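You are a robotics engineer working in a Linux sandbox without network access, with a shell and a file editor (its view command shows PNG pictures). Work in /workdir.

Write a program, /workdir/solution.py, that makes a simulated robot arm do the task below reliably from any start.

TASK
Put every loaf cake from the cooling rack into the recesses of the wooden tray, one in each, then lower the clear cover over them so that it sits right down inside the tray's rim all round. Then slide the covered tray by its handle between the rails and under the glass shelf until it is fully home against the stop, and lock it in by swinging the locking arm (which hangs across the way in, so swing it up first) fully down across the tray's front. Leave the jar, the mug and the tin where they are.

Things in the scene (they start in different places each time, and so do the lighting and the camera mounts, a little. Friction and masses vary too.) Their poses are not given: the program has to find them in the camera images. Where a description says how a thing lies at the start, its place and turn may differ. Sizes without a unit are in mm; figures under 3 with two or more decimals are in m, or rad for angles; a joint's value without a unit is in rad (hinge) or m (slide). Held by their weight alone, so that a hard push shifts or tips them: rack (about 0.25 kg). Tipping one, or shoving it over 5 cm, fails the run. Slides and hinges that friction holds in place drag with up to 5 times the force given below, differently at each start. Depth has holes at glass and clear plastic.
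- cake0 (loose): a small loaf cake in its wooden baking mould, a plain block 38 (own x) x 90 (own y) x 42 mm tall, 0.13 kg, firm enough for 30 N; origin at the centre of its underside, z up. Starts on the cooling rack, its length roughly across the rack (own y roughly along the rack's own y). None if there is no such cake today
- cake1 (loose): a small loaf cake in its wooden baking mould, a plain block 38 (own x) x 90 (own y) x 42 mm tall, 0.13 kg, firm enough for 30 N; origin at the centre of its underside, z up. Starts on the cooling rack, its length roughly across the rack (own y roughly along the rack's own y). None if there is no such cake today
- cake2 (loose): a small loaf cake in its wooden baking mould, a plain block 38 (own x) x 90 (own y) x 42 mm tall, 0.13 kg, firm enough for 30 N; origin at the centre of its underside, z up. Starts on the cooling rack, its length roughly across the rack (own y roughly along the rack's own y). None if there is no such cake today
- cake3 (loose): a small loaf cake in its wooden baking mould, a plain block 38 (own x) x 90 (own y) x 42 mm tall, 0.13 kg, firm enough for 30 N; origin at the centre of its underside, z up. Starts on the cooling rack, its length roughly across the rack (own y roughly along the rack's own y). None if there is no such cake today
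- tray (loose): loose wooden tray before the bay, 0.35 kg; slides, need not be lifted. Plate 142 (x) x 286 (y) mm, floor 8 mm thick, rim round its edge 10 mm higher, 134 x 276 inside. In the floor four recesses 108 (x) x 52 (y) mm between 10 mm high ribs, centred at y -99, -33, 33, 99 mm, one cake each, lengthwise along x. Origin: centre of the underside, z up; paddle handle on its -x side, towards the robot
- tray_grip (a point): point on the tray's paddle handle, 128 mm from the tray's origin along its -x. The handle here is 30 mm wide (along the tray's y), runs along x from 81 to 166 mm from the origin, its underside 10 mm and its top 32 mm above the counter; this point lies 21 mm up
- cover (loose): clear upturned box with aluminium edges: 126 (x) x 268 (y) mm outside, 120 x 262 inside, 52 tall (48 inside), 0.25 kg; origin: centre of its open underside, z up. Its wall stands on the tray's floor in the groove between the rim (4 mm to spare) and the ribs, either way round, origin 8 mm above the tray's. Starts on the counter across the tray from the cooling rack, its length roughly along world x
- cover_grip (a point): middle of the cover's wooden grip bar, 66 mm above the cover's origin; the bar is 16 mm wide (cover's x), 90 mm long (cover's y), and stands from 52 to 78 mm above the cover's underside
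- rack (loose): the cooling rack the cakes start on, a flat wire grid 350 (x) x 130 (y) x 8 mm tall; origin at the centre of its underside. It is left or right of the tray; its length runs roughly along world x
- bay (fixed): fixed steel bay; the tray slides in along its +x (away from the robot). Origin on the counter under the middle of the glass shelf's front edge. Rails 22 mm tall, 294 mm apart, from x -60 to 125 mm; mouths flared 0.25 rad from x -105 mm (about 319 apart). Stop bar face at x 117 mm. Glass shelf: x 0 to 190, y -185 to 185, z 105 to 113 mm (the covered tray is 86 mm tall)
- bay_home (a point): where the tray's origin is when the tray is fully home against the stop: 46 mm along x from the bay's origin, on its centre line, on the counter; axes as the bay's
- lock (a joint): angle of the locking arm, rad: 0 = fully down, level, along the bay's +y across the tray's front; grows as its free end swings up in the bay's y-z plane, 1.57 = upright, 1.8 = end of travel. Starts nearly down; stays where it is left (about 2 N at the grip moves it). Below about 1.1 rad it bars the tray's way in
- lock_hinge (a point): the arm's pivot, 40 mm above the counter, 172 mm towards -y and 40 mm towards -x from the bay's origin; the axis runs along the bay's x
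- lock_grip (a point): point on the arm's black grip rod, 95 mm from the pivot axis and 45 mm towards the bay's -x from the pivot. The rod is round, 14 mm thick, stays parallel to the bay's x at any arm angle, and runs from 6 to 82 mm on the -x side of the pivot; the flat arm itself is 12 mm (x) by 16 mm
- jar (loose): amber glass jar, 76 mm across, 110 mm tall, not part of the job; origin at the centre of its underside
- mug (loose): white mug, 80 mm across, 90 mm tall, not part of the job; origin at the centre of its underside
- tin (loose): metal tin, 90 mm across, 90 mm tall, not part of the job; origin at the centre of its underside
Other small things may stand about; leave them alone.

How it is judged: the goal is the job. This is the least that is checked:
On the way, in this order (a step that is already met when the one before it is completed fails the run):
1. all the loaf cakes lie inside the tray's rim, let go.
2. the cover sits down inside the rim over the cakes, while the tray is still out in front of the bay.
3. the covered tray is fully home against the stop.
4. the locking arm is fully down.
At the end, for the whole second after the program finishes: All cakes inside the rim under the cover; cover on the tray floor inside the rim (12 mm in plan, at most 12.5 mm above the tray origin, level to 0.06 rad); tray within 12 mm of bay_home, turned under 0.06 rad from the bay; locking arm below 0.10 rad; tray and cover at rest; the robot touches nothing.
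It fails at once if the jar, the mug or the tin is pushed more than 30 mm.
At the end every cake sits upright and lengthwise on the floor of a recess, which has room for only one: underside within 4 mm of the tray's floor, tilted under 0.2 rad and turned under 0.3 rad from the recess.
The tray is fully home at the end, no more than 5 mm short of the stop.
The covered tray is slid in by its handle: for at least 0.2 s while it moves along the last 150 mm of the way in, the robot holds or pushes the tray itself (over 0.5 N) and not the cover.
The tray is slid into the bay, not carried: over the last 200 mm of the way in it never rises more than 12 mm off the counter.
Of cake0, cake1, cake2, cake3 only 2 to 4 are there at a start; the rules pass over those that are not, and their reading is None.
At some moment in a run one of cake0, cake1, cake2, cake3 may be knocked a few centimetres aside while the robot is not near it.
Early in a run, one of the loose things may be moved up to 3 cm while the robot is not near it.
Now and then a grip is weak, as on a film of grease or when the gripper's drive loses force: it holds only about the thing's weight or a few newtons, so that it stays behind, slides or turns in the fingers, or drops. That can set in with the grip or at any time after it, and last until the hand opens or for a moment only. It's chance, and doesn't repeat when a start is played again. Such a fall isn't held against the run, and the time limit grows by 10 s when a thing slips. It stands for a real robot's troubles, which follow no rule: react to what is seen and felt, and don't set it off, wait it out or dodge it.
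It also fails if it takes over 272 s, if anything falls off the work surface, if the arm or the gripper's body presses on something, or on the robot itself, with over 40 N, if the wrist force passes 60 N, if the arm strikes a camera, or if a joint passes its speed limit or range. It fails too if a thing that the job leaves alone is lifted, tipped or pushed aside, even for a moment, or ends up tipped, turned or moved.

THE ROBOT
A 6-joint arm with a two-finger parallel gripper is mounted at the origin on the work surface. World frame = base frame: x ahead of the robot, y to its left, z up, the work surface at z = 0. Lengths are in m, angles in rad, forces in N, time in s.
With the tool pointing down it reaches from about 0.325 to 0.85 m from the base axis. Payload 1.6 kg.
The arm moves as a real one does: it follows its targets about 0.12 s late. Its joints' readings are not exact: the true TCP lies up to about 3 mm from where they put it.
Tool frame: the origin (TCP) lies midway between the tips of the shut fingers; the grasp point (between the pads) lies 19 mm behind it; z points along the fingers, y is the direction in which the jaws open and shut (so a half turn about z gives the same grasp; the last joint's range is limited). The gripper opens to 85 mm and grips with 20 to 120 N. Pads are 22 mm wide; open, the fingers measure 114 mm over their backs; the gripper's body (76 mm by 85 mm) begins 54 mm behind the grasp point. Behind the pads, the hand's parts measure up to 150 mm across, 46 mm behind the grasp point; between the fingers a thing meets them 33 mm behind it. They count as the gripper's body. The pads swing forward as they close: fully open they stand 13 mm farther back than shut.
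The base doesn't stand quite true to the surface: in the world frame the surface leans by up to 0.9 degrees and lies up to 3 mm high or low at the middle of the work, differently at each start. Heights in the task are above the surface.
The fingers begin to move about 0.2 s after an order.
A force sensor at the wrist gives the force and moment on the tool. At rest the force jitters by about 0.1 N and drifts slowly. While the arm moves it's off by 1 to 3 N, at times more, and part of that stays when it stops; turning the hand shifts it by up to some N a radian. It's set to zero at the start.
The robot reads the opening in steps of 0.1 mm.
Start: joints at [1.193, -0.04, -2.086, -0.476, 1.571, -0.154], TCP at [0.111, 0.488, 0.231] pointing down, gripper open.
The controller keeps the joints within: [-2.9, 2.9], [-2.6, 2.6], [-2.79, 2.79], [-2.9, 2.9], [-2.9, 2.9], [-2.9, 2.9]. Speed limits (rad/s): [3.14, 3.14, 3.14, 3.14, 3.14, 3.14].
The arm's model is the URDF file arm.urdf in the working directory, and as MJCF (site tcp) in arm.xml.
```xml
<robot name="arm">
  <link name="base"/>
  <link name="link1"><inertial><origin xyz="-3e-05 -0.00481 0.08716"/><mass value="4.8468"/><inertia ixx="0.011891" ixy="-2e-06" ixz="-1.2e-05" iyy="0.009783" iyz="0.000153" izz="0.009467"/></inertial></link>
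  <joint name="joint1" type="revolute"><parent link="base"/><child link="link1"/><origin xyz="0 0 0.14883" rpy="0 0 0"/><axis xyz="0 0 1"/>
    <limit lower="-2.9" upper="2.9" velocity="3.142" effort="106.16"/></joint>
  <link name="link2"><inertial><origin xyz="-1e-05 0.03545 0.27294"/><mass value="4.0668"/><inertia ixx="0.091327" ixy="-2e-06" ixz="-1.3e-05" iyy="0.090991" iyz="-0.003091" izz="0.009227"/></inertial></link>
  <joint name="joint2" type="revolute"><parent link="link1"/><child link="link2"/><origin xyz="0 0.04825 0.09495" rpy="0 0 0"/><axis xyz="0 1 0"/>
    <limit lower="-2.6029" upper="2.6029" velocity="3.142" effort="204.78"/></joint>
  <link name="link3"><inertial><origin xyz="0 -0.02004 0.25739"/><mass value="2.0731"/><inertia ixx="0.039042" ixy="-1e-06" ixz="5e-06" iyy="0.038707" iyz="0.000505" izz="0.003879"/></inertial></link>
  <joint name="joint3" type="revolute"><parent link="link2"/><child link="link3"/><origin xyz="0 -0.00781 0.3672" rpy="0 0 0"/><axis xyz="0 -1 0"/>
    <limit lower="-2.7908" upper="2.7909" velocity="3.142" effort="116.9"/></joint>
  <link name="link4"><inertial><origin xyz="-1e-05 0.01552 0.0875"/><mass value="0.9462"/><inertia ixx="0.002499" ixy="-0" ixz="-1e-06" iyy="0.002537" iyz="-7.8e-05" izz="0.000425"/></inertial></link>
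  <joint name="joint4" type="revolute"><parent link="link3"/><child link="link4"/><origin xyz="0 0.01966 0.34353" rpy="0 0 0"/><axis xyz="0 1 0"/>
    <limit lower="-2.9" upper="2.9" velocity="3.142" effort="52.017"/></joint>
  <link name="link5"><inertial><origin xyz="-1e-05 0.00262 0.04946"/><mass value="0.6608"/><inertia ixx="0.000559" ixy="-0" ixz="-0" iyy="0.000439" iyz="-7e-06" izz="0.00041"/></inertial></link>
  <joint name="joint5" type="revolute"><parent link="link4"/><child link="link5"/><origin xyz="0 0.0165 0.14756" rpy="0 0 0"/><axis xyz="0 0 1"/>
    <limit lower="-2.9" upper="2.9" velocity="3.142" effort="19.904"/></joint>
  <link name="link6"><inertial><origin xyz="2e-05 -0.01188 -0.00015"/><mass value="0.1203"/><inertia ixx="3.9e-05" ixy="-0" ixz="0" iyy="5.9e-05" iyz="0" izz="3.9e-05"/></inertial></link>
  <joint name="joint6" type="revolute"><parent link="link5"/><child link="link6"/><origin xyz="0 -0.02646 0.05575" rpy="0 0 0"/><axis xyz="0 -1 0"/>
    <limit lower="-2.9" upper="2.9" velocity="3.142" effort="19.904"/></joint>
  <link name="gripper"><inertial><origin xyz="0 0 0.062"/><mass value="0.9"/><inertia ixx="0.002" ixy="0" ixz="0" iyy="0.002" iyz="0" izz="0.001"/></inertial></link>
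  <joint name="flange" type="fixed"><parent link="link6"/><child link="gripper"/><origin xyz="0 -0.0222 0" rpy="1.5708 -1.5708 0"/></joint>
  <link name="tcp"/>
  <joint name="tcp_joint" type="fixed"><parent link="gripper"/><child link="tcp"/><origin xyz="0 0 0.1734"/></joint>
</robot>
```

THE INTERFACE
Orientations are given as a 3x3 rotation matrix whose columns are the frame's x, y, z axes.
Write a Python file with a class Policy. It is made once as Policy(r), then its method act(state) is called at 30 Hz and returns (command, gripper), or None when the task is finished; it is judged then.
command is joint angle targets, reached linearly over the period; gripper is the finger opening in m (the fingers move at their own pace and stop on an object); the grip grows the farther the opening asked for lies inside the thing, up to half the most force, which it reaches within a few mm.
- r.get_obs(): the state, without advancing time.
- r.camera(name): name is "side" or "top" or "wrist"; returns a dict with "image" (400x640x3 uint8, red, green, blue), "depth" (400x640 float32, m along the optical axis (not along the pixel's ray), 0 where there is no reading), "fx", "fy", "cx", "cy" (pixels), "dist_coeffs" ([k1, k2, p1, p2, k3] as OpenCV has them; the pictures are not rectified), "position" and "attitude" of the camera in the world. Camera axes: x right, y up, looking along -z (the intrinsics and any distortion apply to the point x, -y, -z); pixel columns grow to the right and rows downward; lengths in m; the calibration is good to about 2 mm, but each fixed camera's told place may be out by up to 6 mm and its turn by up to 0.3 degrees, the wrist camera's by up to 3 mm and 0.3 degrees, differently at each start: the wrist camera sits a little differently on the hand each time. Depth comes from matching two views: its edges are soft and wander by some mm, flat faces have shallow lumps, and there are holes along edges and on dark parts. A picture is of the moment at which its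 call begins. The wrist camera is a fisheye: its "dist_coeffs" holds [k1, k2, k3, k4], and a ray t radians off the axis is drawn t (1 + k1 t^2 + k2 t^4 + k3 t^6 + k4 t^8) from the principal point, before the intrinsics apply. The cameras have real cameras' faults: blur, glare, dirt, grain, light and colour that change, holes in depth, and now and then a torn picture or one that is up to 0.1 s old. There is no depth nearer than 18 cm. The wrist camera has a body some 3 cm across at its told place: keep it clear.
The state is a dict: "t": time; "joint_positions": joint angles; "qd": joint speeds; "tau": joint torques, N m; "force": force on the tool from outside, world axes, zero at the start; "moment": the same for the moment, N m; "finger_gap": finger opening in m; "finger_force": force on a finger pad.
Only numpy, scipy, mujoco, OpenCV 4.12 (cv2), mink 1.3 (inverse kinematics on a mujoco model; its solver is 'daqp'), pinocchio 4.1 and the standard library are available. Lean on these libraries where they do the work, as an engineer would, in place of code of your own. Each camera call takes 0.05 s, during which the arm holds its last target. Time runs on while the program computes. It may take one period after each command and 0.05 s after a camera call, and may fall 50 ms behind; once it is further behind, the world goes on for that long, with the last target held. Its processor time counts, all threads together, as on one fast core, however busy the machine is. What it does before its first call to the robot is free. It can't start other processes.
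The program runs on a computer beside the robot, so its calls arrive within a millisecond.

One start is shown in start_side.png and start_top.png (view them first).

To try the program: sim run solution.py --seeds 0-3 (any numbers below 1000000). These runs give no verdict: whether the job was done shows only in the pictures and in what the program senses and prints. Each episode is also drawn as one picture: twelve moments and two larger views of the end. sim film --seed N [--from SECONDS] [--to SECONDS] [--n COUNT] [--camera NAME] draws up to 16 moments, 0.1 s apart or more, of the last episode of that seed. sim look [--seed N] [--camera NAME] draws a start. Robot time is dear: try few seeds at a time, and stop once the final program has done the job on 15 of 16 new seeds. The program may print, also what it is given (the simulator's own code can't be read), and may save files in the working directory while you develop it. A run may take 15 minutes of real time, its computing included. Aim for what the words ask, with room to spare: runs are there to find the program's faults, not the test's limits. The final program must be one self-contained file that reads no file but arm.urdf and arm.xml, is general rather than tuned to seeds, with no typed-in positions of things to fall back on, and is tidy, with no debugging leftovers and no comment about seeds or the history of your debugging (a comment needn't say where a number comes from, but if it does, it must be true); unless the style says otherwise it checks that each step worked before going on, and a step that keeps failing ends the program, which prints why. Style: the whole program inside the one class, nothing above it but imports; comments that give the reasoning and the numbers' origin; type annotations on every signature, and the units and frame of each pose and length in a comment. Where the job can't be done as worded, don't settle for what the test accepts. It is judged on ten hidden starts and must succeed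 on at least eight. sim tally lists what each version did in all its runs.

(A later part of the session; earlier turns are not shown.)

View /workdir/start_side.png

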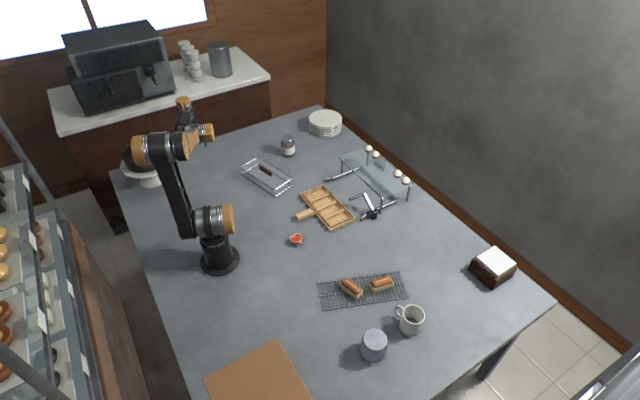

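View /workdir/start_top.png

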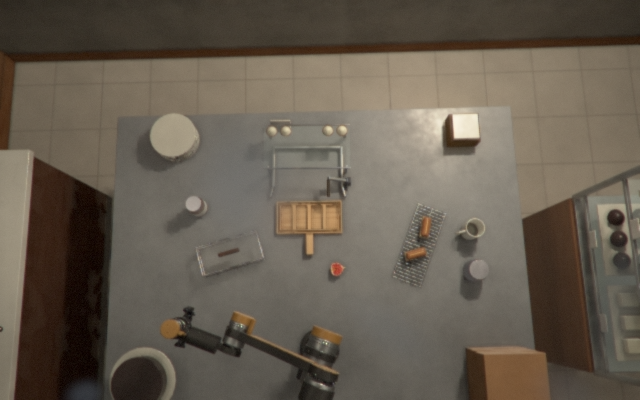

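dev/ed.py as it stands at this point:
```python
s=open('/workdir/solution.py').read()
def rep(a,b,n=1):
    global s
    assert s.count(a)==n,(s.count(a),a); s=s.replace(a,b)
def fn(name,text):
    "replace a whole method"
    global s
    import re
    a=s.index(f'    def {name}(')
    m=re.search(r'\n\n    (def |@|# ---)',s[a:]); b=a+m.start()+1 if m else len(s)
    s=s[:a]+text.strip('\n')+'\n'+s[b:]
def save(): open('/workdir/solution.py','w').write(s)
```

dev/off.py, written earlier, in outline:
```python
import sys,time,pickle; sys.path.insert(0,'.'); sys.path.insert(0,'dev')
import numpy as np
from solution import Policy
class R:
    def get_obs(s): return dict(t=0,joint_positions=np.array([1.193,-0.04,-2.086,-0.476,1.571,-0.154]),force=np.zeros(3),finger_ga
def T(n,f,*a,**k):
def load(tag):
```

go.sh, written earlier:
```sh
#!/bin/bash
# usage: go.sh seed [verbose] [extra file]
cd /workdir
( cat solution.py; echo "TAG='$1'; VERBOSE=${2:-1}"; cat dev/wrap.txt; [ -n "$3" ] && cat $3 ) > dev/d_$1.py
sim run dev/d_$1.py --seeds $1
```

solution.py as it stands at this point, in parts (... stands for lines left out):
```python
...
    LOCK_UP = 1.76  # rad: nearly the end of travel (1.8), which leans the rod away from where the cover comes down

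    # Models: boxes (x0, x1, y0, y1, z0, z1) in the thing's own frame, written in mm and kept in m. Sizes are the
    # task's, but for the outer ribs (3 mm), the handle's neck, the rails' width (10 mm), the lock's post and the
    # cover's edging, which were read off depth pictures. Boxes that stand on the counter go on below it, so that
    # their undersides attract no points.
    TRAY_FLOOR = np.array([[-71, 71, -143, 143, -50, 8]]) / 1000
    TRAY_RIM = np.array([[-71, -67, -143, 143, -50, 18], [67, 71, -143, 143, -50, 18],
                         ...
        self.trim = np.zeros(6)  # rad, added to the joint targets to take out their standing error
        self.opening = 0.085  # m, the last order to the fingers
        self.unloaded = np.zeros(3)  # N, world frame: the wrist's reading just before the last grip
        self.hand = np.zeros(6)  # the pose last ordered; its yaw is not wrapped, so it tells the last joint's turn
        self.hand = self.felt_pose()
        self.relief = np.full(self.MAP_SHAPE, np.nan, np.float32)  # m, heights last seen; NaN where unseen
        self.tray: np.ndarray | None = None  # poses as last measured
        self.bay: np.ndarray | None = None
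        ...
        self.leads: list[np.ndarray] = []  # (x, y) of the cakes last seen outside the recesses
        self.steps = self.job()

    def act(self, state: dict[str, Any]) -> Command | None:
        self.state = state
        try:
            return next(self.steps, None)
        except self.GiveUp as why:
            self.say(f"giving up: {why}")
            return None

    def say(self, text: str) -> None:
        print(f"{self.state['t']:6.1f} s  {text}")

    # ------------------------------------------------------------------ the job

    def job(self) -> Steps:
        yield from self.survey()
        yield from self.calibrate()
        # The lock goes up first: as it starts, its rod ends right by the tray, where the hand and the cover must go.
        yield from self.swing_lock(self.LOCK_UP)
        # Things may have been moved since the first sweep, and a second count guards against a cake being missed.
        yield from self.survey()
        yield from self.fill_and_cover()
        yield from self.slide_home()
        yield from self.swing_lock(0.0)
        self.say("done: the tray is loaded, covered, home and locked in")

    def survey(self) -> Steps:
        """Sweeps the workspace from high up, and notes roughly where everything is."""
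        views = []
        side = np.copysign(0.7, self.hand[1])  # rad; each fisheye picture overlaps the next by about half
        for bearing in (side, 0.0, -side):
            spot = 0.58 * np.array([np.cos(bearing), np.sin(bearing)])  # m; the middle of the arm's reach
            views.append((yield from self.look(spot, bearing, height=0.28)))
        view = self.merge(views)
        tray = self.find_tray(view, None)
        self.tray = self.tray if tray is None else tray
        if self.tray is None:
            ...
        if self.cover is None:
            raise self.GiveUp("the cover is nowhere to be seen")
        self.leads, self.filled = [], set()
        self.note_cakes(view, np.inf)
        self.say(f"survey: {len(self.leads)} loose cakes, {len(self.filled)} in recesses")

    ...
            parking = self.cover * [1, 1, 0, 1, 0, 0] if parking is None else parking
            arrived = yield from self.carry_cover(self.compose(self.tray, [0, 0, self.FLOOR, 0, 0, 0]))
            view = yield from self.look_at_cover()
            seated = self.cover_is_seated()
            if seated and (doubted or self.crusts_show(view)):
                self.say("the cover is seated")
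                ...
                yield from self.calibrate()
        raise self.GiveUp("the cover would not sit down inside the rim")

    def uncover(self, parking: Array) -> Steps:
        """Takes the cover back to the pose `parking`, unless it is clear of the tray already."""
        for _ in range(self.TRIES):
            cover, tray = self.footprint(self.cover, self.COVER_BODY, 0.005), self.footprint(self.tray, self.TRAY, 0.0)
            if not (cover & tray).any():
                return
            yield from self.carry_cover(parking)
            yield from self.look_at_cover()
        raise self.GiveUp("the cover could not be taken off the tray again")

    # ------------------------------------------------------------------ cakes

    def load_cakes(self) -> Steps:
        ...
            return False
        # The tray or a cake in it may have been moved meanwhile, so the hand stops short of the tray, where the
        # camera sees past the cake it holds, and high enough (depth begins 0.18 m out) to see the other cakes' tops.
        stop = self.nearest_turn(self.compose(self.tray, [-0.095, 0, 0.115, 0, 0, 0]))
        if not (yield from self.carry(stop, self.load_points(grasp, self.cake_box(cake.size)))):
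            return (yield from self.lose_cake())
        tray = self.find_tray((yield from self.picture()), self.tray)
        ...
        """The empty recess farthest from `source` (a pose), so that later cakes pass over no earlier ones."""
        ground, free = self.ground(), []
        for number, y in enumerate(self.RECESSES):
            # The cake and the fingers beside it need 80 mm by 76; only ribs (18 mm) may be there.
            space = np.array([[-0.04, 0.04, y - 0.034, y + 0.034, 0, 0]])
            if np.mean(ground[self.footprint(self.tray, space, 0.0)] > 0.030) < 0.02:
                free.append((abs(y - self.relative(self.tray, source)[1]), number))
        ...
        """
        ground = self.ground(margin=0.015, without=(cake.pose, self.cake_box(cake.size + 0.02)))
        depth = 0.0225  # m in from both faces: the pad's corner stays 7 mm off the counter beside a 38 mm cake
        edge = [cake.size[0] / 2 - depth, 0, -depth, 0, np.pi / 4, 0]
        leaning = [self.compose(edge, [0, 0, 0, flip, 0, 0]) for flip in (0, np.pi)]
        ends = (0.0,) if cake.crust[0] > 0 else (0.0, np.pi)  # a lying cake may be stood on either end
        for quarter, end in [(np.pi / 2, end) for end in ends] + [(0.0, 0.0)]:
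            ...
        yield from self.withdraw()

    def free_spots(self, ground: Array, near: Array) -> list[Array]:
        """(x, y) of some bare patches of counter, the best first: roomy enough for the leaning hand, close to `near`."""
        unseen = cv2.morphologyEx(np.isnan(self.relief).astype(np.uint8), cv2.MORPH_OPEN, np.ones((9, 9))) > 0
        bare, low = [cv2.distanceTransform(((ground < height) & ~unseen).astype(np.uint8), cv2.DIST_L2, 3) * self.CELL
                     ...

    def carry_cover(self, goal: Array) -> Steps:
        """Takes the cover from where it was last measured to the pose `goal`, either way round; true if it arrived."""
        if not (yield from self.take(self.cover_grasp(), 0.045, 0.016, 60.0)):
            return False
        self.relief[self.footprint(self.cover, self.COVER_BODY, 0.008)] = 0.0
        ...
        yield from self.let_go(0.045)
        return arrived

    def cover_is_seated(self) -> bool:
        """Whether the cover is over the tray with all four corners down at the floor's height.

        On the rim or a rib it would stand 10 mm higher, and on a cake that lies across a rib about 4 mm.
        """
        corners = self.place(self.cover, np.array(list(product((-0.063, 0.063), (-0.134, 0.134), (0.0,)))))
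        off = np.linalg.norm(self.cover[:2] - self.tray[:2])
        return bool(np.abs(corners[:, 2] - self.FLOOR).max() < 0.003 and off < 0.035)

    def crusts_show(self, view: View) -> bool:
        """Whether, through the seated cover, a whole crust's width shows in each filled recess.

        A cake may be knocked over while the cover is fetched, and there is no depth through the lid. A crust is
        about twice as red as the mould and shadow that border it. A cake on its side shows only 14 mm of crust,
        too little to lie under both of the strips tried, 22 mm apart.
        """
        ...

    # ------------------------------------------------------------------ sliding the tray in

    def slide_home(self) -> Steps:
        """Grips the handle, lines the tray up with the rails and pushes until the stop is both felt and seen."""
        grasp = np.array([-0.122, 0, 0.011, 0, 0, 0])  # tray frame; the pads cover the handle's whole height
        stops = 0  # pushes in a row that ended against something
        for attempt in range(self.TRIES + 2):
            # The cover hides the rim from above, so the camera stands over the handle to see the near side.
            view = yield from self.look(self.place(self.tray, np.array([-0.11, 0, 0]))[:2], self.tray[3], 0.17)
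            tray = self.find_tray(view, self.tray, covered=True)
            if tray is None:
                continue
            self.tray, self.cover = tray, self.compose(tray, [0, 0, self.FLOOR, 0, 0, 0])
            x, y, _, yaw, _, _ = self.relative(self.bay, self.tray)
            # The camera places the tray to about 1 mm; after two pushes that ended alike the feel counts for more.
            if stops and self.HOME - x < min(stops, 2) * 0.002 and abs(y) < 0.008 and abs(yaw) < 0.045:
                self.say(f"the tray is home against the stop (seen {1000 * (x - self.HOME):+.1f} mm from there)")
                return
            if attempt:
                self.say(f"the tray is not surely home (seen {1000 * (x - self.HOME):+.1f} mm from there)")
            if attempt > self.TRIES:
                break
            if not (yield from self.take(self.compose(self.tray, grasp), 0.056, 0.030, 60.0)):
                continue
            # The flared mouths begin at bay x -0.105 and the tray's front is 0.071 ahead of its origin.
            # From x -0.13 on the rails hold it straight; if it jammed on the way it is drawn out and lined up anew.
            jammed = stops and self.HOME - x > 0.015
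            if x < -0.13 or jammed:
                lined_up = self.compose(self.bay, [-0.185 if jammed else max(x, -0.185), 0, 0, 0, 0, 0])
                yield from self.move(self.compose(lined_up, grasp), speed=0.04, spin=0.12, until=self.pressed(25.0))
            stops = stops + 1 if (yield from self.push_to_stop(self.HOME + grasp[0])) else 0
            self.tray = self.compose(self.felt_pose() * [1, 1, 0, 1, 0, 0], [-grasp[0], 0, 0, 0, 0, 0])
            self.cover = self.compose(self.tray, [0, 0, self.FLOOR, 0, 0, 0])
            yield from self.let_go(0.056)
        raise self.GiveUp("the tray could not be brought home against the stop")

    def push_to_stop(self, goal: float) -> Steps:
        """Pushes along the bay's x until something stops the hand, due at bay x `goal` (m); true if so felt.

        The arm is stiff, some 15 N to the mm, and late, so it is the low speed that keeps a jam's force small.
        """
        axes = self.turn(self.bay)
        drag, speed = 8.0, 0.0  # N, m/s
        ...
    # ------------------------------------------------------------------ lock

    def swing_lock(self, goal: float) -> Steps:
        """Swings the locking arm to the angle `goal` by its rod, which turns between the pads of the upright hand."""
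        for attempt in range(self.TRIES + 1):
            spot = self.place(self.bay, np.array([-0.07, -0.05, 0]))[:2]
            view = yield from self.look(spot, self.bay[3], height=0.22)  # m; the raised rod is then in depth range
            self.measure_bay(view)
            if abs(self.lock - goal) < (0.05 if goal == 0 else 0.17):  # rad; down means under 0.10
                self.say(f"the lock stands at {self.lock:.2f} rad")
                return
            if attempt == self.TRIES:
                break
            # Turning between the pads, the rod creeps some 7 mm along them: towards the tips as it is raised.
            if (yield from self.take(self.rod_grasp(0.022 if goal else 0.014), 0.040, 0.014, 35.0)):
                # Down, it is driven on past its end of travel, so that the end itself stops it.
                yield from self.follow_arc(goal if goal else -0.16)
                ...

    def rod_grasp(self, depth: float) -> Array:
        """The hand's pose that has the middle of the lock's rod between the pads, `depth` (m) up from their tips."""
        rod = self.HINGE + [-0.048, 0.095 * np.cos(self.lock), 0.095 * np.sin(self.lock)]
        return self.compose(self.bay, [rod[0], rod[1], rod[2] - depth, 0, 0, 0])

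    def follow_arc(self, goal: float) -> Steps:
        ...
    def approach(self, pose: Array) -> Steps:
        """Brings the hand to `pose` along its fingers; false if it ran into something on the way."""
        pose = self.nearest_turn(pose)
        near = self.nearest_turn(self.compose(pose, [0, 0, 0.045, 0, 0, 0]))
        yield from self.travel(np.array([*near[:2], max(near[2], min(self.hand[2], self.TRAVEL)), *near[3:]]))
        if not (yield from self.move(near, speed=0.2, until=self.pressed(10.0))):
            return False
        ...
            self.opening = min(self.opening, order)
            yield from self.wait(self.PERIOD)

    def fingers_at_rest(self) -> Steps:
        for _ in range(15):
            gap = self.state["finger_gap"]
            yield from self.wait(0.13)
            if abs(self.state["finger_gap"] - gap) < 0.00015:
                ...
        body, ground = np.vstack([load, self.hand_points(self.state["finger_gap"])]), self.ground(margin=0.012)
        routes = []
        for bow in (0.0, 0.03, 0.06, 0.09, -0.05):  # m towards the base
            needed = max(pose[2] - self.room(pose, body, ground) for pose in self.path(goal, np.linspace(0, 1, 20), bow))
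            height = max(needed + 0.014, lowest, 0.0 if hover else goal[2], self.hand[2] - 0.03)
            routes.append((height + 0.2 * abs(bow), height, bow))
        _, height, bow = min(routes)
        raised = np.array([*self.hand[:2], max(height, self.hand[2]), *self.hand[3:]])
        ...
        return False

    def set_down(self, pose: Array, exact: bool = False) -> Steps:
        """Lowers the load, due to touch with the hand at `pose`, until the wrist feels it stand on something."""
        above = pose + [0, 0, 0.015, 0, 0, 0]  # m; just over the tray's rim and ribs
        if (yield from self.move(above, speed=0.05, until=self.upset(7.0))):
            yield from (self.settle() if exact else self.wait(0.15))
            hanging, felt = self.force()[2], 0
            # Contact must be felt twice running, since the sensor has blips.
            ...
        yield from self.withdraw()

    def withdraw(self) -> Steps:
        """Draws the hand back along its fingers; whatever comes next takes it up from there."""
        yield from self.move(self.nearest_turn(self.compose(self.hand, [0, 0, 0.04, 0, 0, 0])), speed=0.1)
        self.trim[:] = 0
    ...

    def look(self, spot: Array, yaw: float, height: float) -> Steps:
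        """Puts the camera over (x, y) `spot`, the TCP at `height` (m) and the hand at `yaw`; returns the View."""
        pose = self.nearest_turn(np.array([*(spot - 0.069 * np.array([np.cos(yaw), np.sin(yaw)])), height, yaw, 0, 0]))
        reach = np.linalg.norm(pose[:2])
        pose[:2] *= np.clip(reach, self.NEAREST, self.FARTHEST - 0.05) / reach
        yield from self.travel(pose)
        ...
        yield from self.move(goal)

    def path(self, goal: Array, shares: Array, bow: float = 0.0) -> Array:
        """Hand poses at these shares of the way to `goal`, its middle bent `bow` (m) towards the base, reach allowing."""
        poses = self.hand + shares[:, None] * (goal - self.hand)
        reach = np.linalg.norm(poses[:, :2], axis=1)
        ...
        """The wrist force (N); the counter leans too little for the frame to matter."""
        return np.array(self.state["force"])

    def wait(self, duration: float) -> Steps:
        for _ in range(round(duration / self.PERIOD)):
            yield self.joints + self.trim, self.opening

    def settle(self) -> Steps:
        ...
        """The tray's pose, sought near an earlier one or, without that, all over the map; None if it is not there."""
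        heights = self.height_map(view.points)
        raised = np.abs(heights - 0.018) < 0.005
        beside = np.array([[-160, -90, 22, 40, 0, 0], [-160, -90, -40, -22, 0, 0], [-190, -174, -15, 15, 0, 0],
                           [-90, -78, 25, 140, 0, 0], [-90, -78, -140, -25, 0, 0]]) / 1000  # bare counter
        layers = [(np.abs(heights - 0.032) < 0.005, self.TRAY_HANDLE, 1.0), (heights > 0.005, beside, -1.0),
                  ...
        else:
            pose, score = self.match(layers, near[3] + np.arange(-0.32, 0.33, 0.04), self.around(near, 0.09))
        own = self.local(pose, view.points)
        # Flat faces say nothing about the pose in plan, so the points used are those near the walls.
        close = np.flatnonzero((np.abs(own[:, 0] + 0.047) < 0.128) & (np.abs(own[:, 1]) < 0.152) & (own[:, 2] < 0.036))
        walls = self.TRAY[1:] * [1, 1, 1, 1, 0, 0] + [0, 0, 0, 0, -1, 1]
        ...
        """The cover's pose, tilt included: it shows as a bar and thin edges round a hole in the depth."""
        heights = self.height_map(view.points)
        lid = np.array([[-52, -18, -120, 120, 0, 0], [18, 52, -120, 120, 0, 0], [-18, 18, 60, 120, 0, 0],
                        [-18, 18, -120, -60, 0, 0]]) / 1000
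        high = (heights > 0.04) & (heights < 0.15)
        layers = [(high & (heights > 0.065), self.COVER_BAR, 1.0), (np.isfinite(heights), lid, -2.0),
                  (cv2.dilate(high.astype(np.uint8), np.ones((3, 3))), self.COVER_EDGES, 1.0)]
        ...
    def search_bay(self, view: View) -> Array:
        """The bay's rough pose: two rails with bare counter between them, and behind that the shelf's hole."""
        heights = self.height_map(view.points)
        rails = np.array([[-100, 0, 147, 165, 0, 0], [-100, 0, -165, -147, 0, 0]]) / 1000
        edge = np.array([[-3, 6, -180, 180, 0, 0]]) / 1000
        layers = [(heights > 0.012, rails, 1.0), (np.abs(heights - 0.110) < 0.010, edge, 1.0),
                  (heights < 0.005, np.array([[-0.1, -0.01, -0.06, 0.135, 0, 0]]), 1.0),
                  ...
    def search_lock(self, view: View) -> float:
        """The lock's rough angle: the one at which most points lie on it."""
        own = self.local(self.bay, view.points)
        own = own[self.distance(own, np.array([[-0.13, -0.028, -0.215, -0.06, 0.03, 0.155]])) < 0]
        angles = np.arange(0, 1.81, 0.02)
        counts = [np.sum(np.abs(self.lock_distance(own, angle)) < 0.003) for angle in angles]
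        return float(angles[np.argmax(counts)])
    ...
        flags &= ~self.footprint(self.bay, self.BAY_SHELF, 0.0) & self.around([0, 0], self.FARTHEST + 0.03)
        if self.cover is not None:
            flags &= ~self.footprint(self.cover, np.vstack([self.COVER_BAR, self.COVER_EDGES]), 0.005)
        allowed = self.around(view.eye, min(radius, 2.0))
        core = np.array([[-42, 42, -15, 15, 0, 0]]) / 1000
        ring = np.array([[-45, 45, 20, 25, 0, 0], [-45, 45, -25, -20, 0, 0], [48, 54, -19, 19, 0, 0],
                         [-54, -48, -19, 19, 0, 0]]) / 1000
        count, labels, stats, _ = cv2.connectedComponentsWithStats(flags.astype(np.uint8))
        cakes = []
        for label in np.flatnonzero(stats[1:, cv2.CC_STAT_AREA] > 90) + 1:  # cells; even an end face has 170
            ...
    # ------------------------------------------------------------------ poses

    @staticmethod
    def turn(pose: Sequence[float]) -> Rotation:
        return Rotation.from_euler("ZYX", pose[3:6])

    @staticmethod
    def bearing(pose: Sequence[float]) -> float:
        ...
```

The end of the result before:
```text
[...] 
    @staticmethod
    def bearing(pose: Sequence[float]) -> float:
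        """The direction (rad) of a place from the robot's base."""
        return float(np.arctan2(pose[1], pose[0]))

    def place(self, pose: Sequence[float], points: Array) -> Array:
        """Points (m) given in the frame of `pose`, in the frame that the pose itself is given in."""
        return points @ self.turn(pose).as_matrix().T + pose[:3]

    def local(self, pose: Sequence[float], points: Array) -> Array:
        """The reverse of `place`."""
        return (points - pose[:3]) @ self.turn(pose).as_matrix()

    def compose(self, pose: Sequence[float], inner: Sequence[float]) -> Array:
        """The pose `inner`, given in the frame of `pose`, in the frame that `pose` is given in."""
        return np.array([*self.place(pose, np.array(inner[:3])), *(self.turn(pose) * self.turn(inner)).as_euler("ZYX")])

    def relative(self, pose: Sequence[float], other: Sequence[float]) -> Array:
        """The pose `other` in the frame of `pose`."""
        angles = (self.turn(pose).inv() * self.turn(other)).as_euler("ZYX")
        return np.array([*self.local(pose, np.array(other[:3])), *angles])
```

```bash
cd /workdir; cat > dev/e9.py <<'E'
from ed import *
fn('job','''
    def job(self) -> Steps:
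        """The whole task, in order."""
        yield from self.survey()
        yield from self.calibrate()
        # The lock goes up first: as it starts, its rod ends right by the tray, where the hand and the cover must go.
        yield from self.swing_lock(self.LOCK_UP)
        # Things may have been moved since the first sweep, and a second count guards against a cake being missed.
        yield from self.survey()
        yield from self.fill_and_cover()
        for _ in range(2):
            yield from self.slide_home()
            view = yield from self.swing_lock(0.0)
            tray = self.find_tray(view, self.tray, covered=True)  # a knock on a cake can shift the whole tray
            if tray is not None and self.is_home(tray, 0.004):
                self.say("done: the tray is loaded, covered, home and locked in")
                return
            self.say("the tray no longer looks home")
            yield from self.swing_lock(self.LOCK_UP)
        raise self.GiveUp("the tray does not stay home while the lock is swung down")
''')
rep('''    def act(self, state: dict[str, Any]) -> Command | None:
''','''    def act(self, state: dict[str, Any]) -> Command | None:
        """Runs the job on by one control period."""
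''')
rep('''    def say(self, text: str) -> None:
''','''    def say(self, text: str) -> None:
        """Prints a line of the run's account, with the time."""
''')
rep('''        self.hand = np.zeros(6)  # the pose last ordered; its yaw is not wrapped, so it tells the last joint's turn
        self.hand = self.felt_pose()
''','''        self.hand = self.felt_pose()  # the pose last ordered; its yaw less its bearing is the last joint's turn
''')
rep('''the handle's neck, the rails' width (10 mm), the lock's post and the
    # cover's edging, which were read off depth pictures. Boxes that stand on the counter go on below it, so that
    # their undersides attract no points.''','''the handle's neck, the rails' width (10 mm), the lock's post and the
    # edging of the cover and the shelf, which were read off depth pictures. Boxes that stand on the counter go on
    # below it, so that their undersides attract no points.''')
rep("self.note_cakes(view, np.inf)","self.note_cakes(view, radius=2.0)  # m: the whole map")
rep("min(radius, 2.0)","radius")
rep("count, labels, stats, _","_, labels, stats, _")
fn('uncover','''
    def uncover(self, parking: Array) -> Steps:
        """Takes the cover back to the pose `parking`, unless it is clear of the tray already."""
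        for _ in range(self.TRIES):
            overlap = self.footprint(self.cover, self.COVER_BODY, 0.003) & self.footprint(self.tray, self.TRAY, 0.0)
            if self.cover_stands_at(0.0) or not overlap.any():
                return
            yield from self.carry_cover(parking)
            yield from self.look_at_cover()
        raise self.GiveUp("the cover could not be taken off the tray again")
''')
fn('cover_is_seated','''
    def cover_is_seated(self) -> bool:
        """Whether the cover is on the tray and down at its floor's height, which it can only be inside the rim."""
        near = np.linalg.norm(self.cover[:2] - self.tray[:2]) < 0.035  # m; the tray may have been nudged meanwhile
        return bool(near and self.cover_stands_at(self.FLOOR))

    def cover_stands_at(self, height: float) -> bool:
        """Whether all four corners of the cover's underside are at this height (m) above the counter.

        They are measured to about 0.3 mm. The rim or a rib would raise them by 10 mm, a cake on a rib by about 4.
        """
        corners = self.place(self.cover, np.array(list(product((-0.063, 0.063), (-0.134, 0.134), (0.0,)))))
        return bool(np.abs(corners[:, 2] - height).max() < 0.003)
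''')
fn('slide_home','''
    def slide_home(self) -> Steps:
        """Grips the handle, lines the tray up with the rails and pushes until the stop is both felt and seen."""
        grasp = np.array([-0.122, 0, 0.011, 0, 0, 0])  # hand pose, tray frame; the pads span the handle's height
        stops = 0  # pushes in a row that ended against something
        for attempt in range(self.TRIES + 1):
            # The cover hides the rim from above, so the camera stands over the handle to see the near side.
            view = yield from self.look(self.compose(self.tray, grasp)[:2], self.tray[3], height=0.17)
            tray = self.find_tray(view, self.tray, covered=True)
            if tray is None:
                continue
            self.note_covered_tray(tray)
            x = self.relative(self.bay, tray)[0]  # m, bay frame
            # The camera places the tray to about 1 mm; after two pushes that ended alike the feel counts for more.
            home = stops > 0 and self.is_home(tray, 0.002 * min(stops, 2))
            if attempt:
                self.say(f"the tray is {'home' if home else 'not surely home'}, seen {1000 * (x - self.HOME):+.1f} mm")
            if home:
                return
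            if attempt < self.TRIES and (yield from self.take(self.compose(tray, grasp), 0.056, 0.030, grip=60.0)):
                # At bay x -0.185 m the tray's front is 9 mm short of the rails' mouths; a jammed tray goes back there.
                jammed = stops > 0 and self.HOME - x > 0.015
                start = -0.185 if jammed else np.clip(x, -0.185, self.HOME - 0.005)
                lined_up = self.compose(self.bay, grasp + [start, 0, 0, 0, 0, 0])
                yield from self.move(lined_up, speed=0.04, spin=0.12, until=self.pressed(25.0))
                stops = stops + 1 if (yield from self.push_to_stop(self.HOME + grasp[0])) else 0
                self.note_covered_tray(self.compose(self.felt_pose() * [1, 1, 0, 1, 0, 0], [-grasp[0], 0, 0, 0, 0, 0]))
                yield from self.let_go(0.056)
        raise self.GiveUp("the tray could not be brought home against the stop")

    def note_covered_tray(self, pose: Array) -> None:
        """Takes this as the tray's pose, with the cover riding on it."""
        self.tray, self.cover = pose, self.compose(pose, [0, 0, self.FLOOR, 0, 0, 0])

    def is_home(self, tray: Array, slack: float) -> bool:
        """Whether a tray at this pose is square between the rails and at most `slack` (m) short of the stop."""
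        x, y, _, yaw, _, _ = self.relative(self.bay, tray)
        return bool(self.HOME - x < slack and abs(y) < 0.008 and abs(yaw) < 0.045)  # m, m, rad; bay frame
''')
rep('''        """Swings the locking arm to the angle `goal` by its rod, which turns between the pads of the upright hand."""''',
'''        """Swings the locking arm to the angle `goal` (rad) by its rod; returns the View that shows it there.

        The hand stays upright all the way, and the round rod turns between the pads.
        """''')
rep('''                self.say(f"the lock stands at {self.lock:.2f} rad")
                return
''','''                self.say(f"the lock stands at {self.lock:.2f} rad")
                return view
''')
rep('''            spot = self.place(self.bay, np.array([-0.07, -0.05, 0]))[:2]
''','''            spot = self.place(self.bay, np.array([-0.07, -0.05, 0]))[:2]  # m, bay frame: sees both rails and the lock
''')
rep("0.040, 0.014, 35.0)","0.040, 0.014, grip=35.0)")
rep("0.045, 0.016, 60.0)","0.045, 0.016, grip=60.0)")
rep("0.095 * np.sin(self.lock)]\n","0.095 * np.sin(self.lock)]  # m, bay frame\n")
rep('''    def fingers_at_rest(self) -> Steps:
''','''    def fingers_at_rest(self) -> Steps:
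        """Waits, 2 s at most, until the gap changes by no more than one step of its reading (0.1 mm)."""
''')
rep('''    def wait(self, duration: float) -> Steps:
''','''    def wait(self, duration: float) -> Steps:
        """Holds the last command for `duration` (s)."""
''')
rep('''    def turn(pose: Sequence[float]) -> Rotation:
''','''    def turn(pose: Sequence[float]) -> Rotation:
        """The rotation of a pose."""
''')
rep('''"""(x, y) of some bare patches of counter, the best first: roomy enough for the leaning hand, close to `near`."""''',
'''"""(x, y) of some bare patches of counter, best first: with room for the leaning hand, and close to `near`."""''')
rep('''            needed = max(pose[2] - self.room(pose, body, ground) for pose in self.path(goal, np.linspace(0, 1, 20), bow))
            height = max(needed + 0.014, lowest, 0.0 if hover else goal[2], self.hand[2] - 0.03)
''','''            way = self.path(goal, np.linspace(0, 1, 20), bow)
            needed = max(pose[2] - self.room(pose, body, ground) for pose in way) + 0.014  # m, with room to spare
            height = max(needed, lowest, 0.0 if hover else goal[2], self.hand[2] - 0.03)
''')
rep('''"""Hand poses at these shares of the way to `goal`, its middle bent `bow` (m) towards the base, reach allowing."""''',
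'''"""Hand poses at these shares of the way to `goal`, bent `bow` (m) towards the base and kept within reach."""''')
rep('''        """Lowers the load, due to touch with the hand at `pose`, until the wrist feels it stand on something."""''',
'''        """Lowers the load, due to touch with the hand at `pose`, until the wrist feels it stand on something.

        With `exact` the arm is trimmed first. The last stretch goes at 11 mm/s, which keeps the touch under 10 N.
        """''')
rep('''        near = self.nearest_turn(self.compose(pose, [0, 0, 0.045, 0, 0, 0]))
''','''        near = self.nearest_turn(self.compose(pose, [0, 0, 0.045, 0, 0, 0]))  # m back: the tips are still clear there
''')
rep('''"""Draws the hand back along its fingers; whatever comes next takes it up from there."""''','''"""Draws the hand 40 mm back along its fingers, which clears whatever was between them."""''')
rep('''        pose = self.nearest_turn(np.array([*(spot - 0.069 * np.array([np.cos(yaw), np.sin(yaw)])), height, yaw, 0, 0]))
''','''        lever = 0.069 * np.array([np.cos(yaw), np.sin(yaw)])  # m, from the TCP to the camera's told place, in plan
        pose = self.nearest_turn(np.array([*(spot - lever), height, yaw, 0, 0]))
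''')
rep('''        beside = np.array([[-160''','''        # Template boxes are in the thing's own frame, like the models; their heights are not used.
        beside = np.array([[-160''')
rep('''                        [-18, 18, -120, -60, 0, 0]]) / 1000
''','''                        [-18, 18, -120, -60, 0, 0]]) / 1000  # cover frame: where there is only clear plastic
''')
rep('''[-100, 0, -165, -147, 0, 0]]) / 1000
''','''[-100, 0, -165, -147, 0, 0]]) / 1000  # bay frame, as below
''')
rep('''        core = np.array([[-42, 42, -15, 15, 0, 0]]) / 1000
''','''        core = np.array([[-42, 42, -15, 15, 0, 0]]) / 1000  # cake frame: just inside its outline, and just outside
''')
rep('''        own = own[self.distance(own, np.array([[-0.13, -0.028, -0.215, -0.06, 0.03, 0.155]])) < 0]
''','''        sweep = np.array([[-0.13, -0.028, -0.215, -0.06, 0.03, 0.155]])  # m, bay frame: all that the lock can reach
        own = own[self.distance(own, sweep) < 0]
''')
rep('''        edge = [cake.size[0] / 2 - depth, 0, -depth, 0, np.pi / 4, 0]
''','''        edge = [cake.size[0] / 2 - depth, 0, -depth, 0, np.pi / 4, 0]  # hand pose, cake frame
''')
rep('''[-0.095, 0, 0.115, 0, 0, 0]))
''','''[-0.095, 0, 0.115, 0, 0, 0]))  # m, tray frame
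''')
rep('''            # The cake and the fingers beside it need 80 mm by 76; only ribs (18 mm) may be there.
''','''            # Tray frame: where the cake and the fingers beside it come down, nothing may stand but ribs (18 mm).
''')
rep('''in plan, so the points used are those near the walls.''','''in plan, so the points used are those within 7 mm of a wall.''')
save()
E
cd dev; python e9.py; cd ..; awk 'length>120{print FILENAME": "FNR": "length}' solution.py
cat > dev/t8.py <<'E'
from off import *
import sys
for TAG in sys.argv[1:]:
    s=load(TAG)['shots'][-1]; p,v=restore(s); p.measure_bay(v); t=p.find_tray(v,p.tray,True); print(TAG,p.relative(p.bay,t)-[p.HOME,0,0,0,0,0],p.is_home(t,0.004))
E
python dev/t8.py 2 4 5 10 11 12 14 15 103 111 113 118 120 121
sed -i 's/        s.leads=\[l for l in s.leads if.*//; s/        for k in range(3): yield from s.handle_next_cake()//; s/        yield from s.look_at_tray()/        yield from s.load_cakes()/' dev/x_side.txt; sed -i 's/yield from s.survey(); yield from s.calibrate()/yield from s.survey(); yield from s.calibrate(); yield from s.swing_lock(s.LOCK_UP)/' dev/x_side.txt
sed -i "s/^DROPS.*/DROPS = {('cake', False, 1): 0.2, ('cake', False, 3): 0.65, ('cake', True, 3): 0.15, ('cover', True, 1): 0.9}/" dev/x_drop.txt
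dev/go.sh 5 1 dev/x_side.txt > data/o_5.txt 2>&1 & dev/go.sh 15 1 dev/x_drop.txt > data/o_15.txt 2>&1 & wait; grep -v -e '\. tray' -e '\. bay' data/o_5.txt data/o_15.txt -h| cut -c1-130
```

```text
2 [ 0.0013 -0.0003  0.     -0.0033  0.      0.    ] True
4 [ 0.0017 -0.0006  0.     -0.0038  0.      0.    ] True
5 [ 0.0012 -0.0003  0.     -0.0035  0.      0.    ] True
10 [ 0.0015  0.0001  0.     -0.0016  0.      0.    ] True
11 [ 0.0015 -0.0006  0.     -0.0052  0.      0.    ] True
12 [ 0.0015 -0.0012  0.     -0.0041  0.      0.    ] True
14 [ 0.0012 -0.0004  0.     -0.0028  0.      0.    ] True
15 [ 0.0016 -0.0003  0.      0.0005  0.      0.    ] True
103 [ 0.0017 -0.0007  0.     -0.0072  0.      0.    ] True
111 [ 0.0016 -0.0005  0.     -0.006   0.      0.    ] True
113 [ 0.0015 -0.0003  0.     -0.0027  0.      0.    ] True
118 [ 0.0016 -0.0015  0.     -0.0062  0.      0.    ] True
120 [ 0.0018 -0.0012  0.     -0.0073  0.      0.    ] True
121 [ 0.0014 -0.0008  0.     -0.0041  0.      0.    ] True
seed 5: ran (127.88 s, 3.3 s of it while the program computed)
  peaks (forces smoothed over 0.04 s; joint_speed as a share of its limit): {'wrist_N': 20.57, 'joint_speed': 0.85}
  printed:
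       4.8     . cover [ 0.3794  0.3488 -0.0002  0.214  -0.0022 -0.0002]
       4.8     .   cake [ 0.3514 -0.4223  0.0498  0.3022 -0.0027 -0.0361] [0. 0. 1.] None 
       4.8     .   cake [ 0.4406 -0.5028  0.0497  2.9779 -0.0048 -0.0017] [0. 0. 1.] None 
       4.8 s  survey: 2 loose cakes, 0 in recesses
      12.4     . calib [-0.0026  0.0004  0.    ] [ 0.      0.     -0.0023  0.     -0.0015  0.0112]
      17.4     . grip 0.013189000000000001 30.4 0.0125
      24.2 s  the lock stands at 1.68 rad
      26.3     .   cake [ 0.3504 -0.4166  0.05    0.2869 -0.0002 -0.0006] [0. 0. 1.] None 
      26.3 s  turning a tumbled cake
      33.4     . grip 0.037714000000000004 20.5 0.0373
      39.7     . down [ 0.2708 -0.6656  1.167 ] [ 1.6 -1.3  4.5]
      42.7     .    lie [1. 0. 0.] [0.56] [ 0.4363 -0.3257  0.0907]
      42.7     .   cake [ 0.4365 -0.3256  0.0898  0.9378  0.0019  0.0017] [1. 0. 0.] None 
      42.7 s  turning a tumbled cake
      49.5     . grip 0.041638 22.5 0.0412
      55.0     . down [ 0.7175 -0.7628  2.2093] [ 1.1 -1.2  4.7]
      58.5     .    lie [ 0. -1.  0.] [1.32, 0.99, 0.54] [ 0.4445 -0.3195  0.0386]
      58.5     .   cake [ 0.4425 -0.322   0.0379  0.9374 -0.0004 -0.0001] [ 0. -1.  0.] None 
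      59.7     .    lie [ 0. -1.  0.] [1.41, 0.82, 0.52] [ 0.4415 -0.3195  0.0387]
      59.7     .   cake [ 0.4423 -0.3221  0.0379  0.93    0.0021  0.0025] [ 0. -1.  0.] None 
      61.0     .    lie [ 0. -1.  0.] [1.38, 1.0, 0.54] [ 0.4415 -0.3225  0.0386]
      61.0     .   cake [ 0.4427 -0.3224  0.0379  0.9349 -0.0006 -0.0059] [ 0. -1.  0.] None 
      61.0     .   cake [ 0.454  -0.5358  0.0498  2.9833  0.0009  0.0004] [0. 0. 1.] None 
      62.1     .    lie [ 0. -1.  0.] [1.41, 0.78, 0.54] [ 0.4385 -0.3225  0.0387]
      62.1     .   cake [ 0.4427 -0.3229  0.0378  0.9389 -0.0022  0.009 ] [ 0. -1.  0.] None 
      62.1     . SETUP DONE
      63.1     .    lie [ 0. -1.  0.] [1.46, 0.91, 0.57] [ 0.4415 -0.3225  0.0387]
      63.1     .   cake [ 0.4424 -0.3225  0.0379  0.9305 -0.0002 -0.0023] [ 0. -1.  0.] None 
      63.1 s  turning a tumbled cake
      70.7     . grip 0.041747 19.8 0.0413
      75.7     . down [ 0.5901 -0.4887  0.3844] [ 0.3 -1.3  4.1]
      78.6     .    lie [1. 0. 0.] [0.54] [ 0.4418 -0.3231  0.0907]
      78.6     .   cake [ 0.4419 -0.3227  0.0899 -0.6767  0.0018 -0.0006] [1. 0. 0.] None 
      78.6 s  turning a tumbled cake
      85.2     . grip 0.03815 19.6 0.0377
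      90.5     . down [ 0.7154 -0.8489  1.9116] [ 1.5 -1.3  4. ]
      93.5     .   cake [ 0.4421 -0.3222  0.042   0.9334  0.0005 -0.0057] [0. 0. 1.] None 
      99.2     . grip 0.037714000000000004 20.4 0.0373
     106.6     . down [ 0.5516 -0.0566  0.519 ] [1.  0.1 4.8]
     108.6     .   cake [ 0.5663  0.1397  0.0499  3.0357  0.0026 -0.0112] [0. 0. 1.] 3 [ 0.0006  0.0981  0.0499 -3.1412]
     111.0     .   cake [ 0.4544 -0.5355  0.0498  2.9759  0.0022  0.0162] [0. 0. 1.] None 
     115.8     . grip 0.037823 19.2 0.0374
     124.4     . down [ 0.5907 -0.1946  0.495 ] [ 2.2 -0.1  4.7]
     126.2     .   cake [ 0.5583  0.0744  0.0498  3.0438 -0.0005 -0.0163] [0. 0. 1.] 2 [-0.0003  0.0323  0.0498 -3.1331]
     126.2     .   cake [ 0.5662  0.1399  0.0499  3.0365 -0.0002 -0.0034] [0. 0. 1.] 3 [ 0.0006  0.0982  0.0499 -3.1404]
     126.2 s  all 2 cakes lie in recesses
seed 5 drawn, picture: /workdir/pics/film_29_5.png
1 run
seed 15: ran (244.07 s, 8.1 s of it while the program computed)
  peaks (forces smoothed over 0.04 s; joint_speed as a share of its limit): {'wrist_N': 26.04, 'joint_speed': 0.85}
  printed:
       4.9     . cover [ 0.5275 -0.2986  0.      0.3742  0.0031  0.0005]
       4.9     .   cake [ 0.3153  0.3782  0.0499  1.4585 -0.0011  0.0069] [0. 0. 1.] None 
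       4.9     .   cake [0.4132 0.3732 0.0498 0.9936 0.0001 0.0251] [0. 0. 1.] None 
       4.9     .   cake [ 0.5171  0.3695  0.0498  1.6548 -0.0026  0.0046] [0. 0. 1.] None 
       4.9     .   cake [ 0.5944  0.3494  0.0498  1.4061 -0.0015  0.0045] [0. 0. 1.] None 
       4.9 s  survey: 4 loose cakes, 0 in recesses
      12.4     . calib [-0.0015 -0.0028  0.    ] [ 0.      0.     -0.0024  0.     -0.0044  0.0099]
      17.4     . grip 0.013189000000000001 29.3 0.0125
      23.4 s  the lock stands at 1.68 rad
      28.6     . cover [ 0.5268 -0.2963 -0.0001  0.3711  0.0033 -0.    ]
      28.6     .   cake [0.3177 0.3794 0.0499 1.4548 0.0032 0.0144] [0. 0. 1.] None 
      28.6     .   cake [ 0.4154  0.3745  0.0499  0.9992 -0.002   0.0124] [0. 0. 1.] None 
      28.6     .   cake [ 0.5193  0.3708  0.0499  1.6554  0.0026 -0.0044] [0. 0. 1.] None 
      28.6     .   cake [ 0.5969  0.351   0.0496  1.4081 -0.0037  0.0024] [0. 0. 1.] None 
      28.6 s  survey: 4 loose cakes, 0 in recesses
      30.5     .   cake [0.5199 0.3717 0.0498 1.6569 0.0027 0.02  ] [0. 0. 1.] None 
      30.5     .   cake [0.5969 0.3516 0.0497 1.406  0.0011 0.0063] [0. 0. 1.] None 
      35.6     . grip 0.037714000000000004 19.8 0.0373
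      37.0     . DROP ('cake', False) [0.5699 0.2867 0.115  1.0893 0.0009 0.005 ]
      37.6 s  the cake did not stay in the fingers
      39.6     .    lie [ 0. -1.  0.] [1.25, 1.06, 0.54] [0.5825 0.2235 0.0467]
      39.6     .   cake [ 0.5815  0.2254  0.0431  0.5149 -0.0011 -0.5412] [ 0. -1.  0.] None 
      39.6 s  moving a tumbled cake to where there is room
      46.5     . grip 0.041638 19.7 0.0412
      51.4     . down [0.507  0.2726 0.0029] [0.6 0.3 4.6]
      54.2     .    lie [ 0. -1.  0.] [1.45, 0.93, 0.55] [0.4505 0.2115 0.0388]
      54.2     .   cake [ 0.4504  0.2114  0.0379  2.0095 -0.0003  0.017 ] [ 0. -1.  0.] None 
      54.2 s  turning a tumbled cake
      62.4     . grip 0.041747 21.5 0.0413
      67.6     . down [ 1.0709  0.3868 -2.2676] [ 0.2 -0.8  5.7]
      70.6     .    lie [1. 0. 0.] [0.52] [0.4495 0.2128 0.0907]
      70.6     .   cake [0.4166 0.3747 0.0499 0.9929 0.0011 0.0188] [0. 0. 1.] None 
      70.6     .   cake [0.4504 0.2131 0.0899 0.4102 0.0056 0.0032] [1. 0. 0.] None 
      70.6 s  turning a tumbled cake
      77.4     . grip 0.037714000000000004 20.0 0.0373
      78.2     . DROP ('cake', True) [0.4425 0.2075 0.0874 0.6578 0.5537 0.0039]
      78.8 s  the cake did not stay in the fingers
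      80.9     .    lie [1. 0. 0.] [0.54] [0.4557 0.2241 0.0909]
      80.9     .   cake [0.4581 0.2248 0.0899 0.3285 0.0108 0.0009] [1. 0. 0.] None 
      80.9 s  turning a tumbled cake
      87.9     . grip 0.037714000000000004 20.2 0.0373
      93.7     . down [ 0.9881  0.2113 -1.3529] [ 0.9 -0.2  5.2]
      96.7     .   cake [ 0.4533  0.2155  0.0419  2.0133 -0.0006 -0.005 ] [0. 0. 1.] None 
     102.5     . grip 0.037714000000000004 19.6 0.0373
     111.5     . down [ 0.5303 -0.1913 -0.5467] [ 1.5 -0.6  4.4]
     113.4     .   cake [ 0.5541 -0.0668  0.0497  3.0347 -0.0028 -0.0077] [0. 0. 1.] 0 [ 0.0007 -0.0989  0.0497  3.1384]
     115.1     .   cake [0.4155 0.3753 0.0498 0.9994 0.0036 0.0031] [0. 0. 1.] None 
     115.1     .   cake [ 0.5849  0.3368  0.05    1.6326  0.0033 -0.0165] [0. 0. 1.] None 
     120.4     . grip 0.037823 19.0 0.0374
     122.4     . DROP ('cake', False) [ 0.5078  0.1399  0.115   0.475   0.0011 -0.0055]
     123.0 s  the cake did not stay in the fingers
     124.7     .   cake [ 0.4459  0.1192  0.0419  1.268  -0.0005  0.0043] [0. 0. 1.] None 
     124.7     .   cake [ 0.554  -0.0668  0.0497  3.0329 -0.0022 -0.0027] [0. 0. 1.] 0 [ 0.0007 -0.099   0.0497  3.1366]
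     129.9     . grip 0.037714000000000004 19.5 0.0373
     136.7     . down [ 0.5894 -0.0847 -0.159 ] [ 1.5 -0.7  4.6]
     138.5     .   cake [ 0.5538 -0.0666  0.0498  3.0346 -0.001   0.0048] [0. 0. 1.] 0 [ 0.0004 -0.0986  0.0498  3.1388]
     138.5     .   cake [ 0.5604 -0.0016  0.0499  3.0349 -0.001  -0.0034] [0. 0. 1.] 1 [ 0.0002 -0.0332  0.0499  3.1391]
     140.3     .   cake [ 0.3174  0.3796  0.05    1.4555 -0.0027 -0.    ] [0. 0. 1.] None 
     140.3     .   cake [0.4161 0.375  0.0498 0.9981 0.0041 0.0325] [0. 0. 1.] None 
     144.7     . grip 0.038041000000000005 18.9 0.0376
     151.8     . down [ 0.6295  0.0027 -0.3091] [ 1.6 -0.2  4.9]
     153.7     .   cake [ 0.5541 -0.0667  0.0498  3.0334 -0.0007  0.0023] [0. 0. 1.] 0 [ 0.0007 -0.0987  0.0498  3.1377]
     153.7     .   cake [ 0.5608 -0.0008  0.0499  3.0336 -0.0024  0.0359] [0. 0. 1.] 1 [ 0.0005 -0.0325  0.0499  3.1378]
     153.7     .   cake [ 0.5673  0.0634  0.0499  3.0337  0.0014 -0.008 ] [0. 0. 1.] 2 [0.0003 0.032  0.0499 3.1379]
     155.7     .   cake [ 0.3171  0.3796  0.0499  1.4628  0.0056 -0.011 ] [0. 0. 1.] None 
     160.4     . grip 0.037714000000000004 20.5 0.0373
     168.0     . down [ 0.5483  0.0109 -0.6302] [ 2.  -0.   4.8]
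     170.0     .   cake [ 0.5539 -0.0671  0.0497  3.0366  0.0001 -0.0122] [0. 0. 1.] 0 [ 0.0006 -0.0991  0.0497  3.1409]
     170.0     .   cake [ 0.5604 -0.0011  0.0498  3.0272  0.0014  0.0208] [0. 0. 1.] 1 [ 0.0002 -0.0328  0.0498  3.1315]
     170.0     .   cake [ 0.5674  0.0633  0.0498  3.0331  0.0006 -0.0112] [0. 0. 1.] 2 [0.0004 0.032  0.0498 3.1374]
     170.0     .   cake [ 0.5753  0.1292  0.0498  3.0319 -0.0035 -0.0076] [0. 0. 1.] 3 [0.0014 0.0983 0.0498 3.1362]
     170.0 s  all 4 cakes lie in recesses
     171.8     . cover [ 0.5271 -0.2971  0.      0.373  -0.0005 -0.0004]
     174.8     . grip 0.014715 57.4 0.0135
     176.9     . DROP ('cover', True) [ 0.5524  0.0028  0.1262 -1.6337 -0.0008  0.0005]
     177.5     . down [-0.2925  0.1518 61.622 ] [ 0.1 -0.1 -0. ]
     179.4     . cover [ 0.5568  0.0299  0.0179  3.0646 -0.0007 -0.0002]
     179.4 s  the cover is not seated
     182.3     . grip 0.014715 57.9 0.0135
     188.6     . down [ 0.5587 -0.4177 -0.5421] [ 1.2 -1.9  5.1]
     190.6     . cover [ 0.5272 -0.2966 -0.0001  0.3728 -0.0003 -0.001 ]
     196.3     . calib [-0.0015 -0.0028  0.    ] [ 0.      0.     -0.0024  0.     -0.0044  0.01  ]
     198.6     .   cake [ 0.5539 -0.0671  0.0498  3.0355 -0.0036 -0.0205] [0. 0. 1.] 0 [ 0.0004 -0.0991  0.0498  3.138 ]
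     198.6     .   cake [ 0.5602 -0.0016  0.0499  3.0329  0.0006 -0.0041] [0. 0. 1.] 1 [-0.     -0.0334  0.0499  3.1354]
     198.6     .   cake [0.5677 0.0636 0.0499 3.0332 0.     0.0008] [0. 0. 1.] 2 [0.0007 0.0323 0.0499 3.1357]
     198.6     .   cake [ 0.5751  0.1293  0.0499  3.0263 -0.0014  0.0036] [0. 0. 1.] 3 [0.0014 0.0984 0.0499 3.1288]
     198.6 s  all 4 cakes lie in recesses
     200.4     . cover [ 0.5272 -0.2964 -0.      0.3692  0.0007 -0.0005]
     203.4     . grip 0.014715 57.3 0.0135
     209.6     . down [ 0.694  -0.0906  0.3538] [ 1.7 -0.3  4.9]
     211.6     . cover [0.5635 0.0309 0.008  3.0403 0.0006 0.0021]
     211.6     . crusts True
     211.6 s  the cover is seated
     216.8     . grip 0.028776000000000003 58.8 0.0275
     228.0 s  the tray is home, seen +1.4 mm
     231.7     . grip 0.013080000000000001 25.8 0.0125
     242.5 s  the lock stands at -0.00 rad
     242.5 s  done: the tray is loaded, covered, home and locked in
seed 15 drawn, picture: /workdir/pics/film_28_15.png
1 run
```

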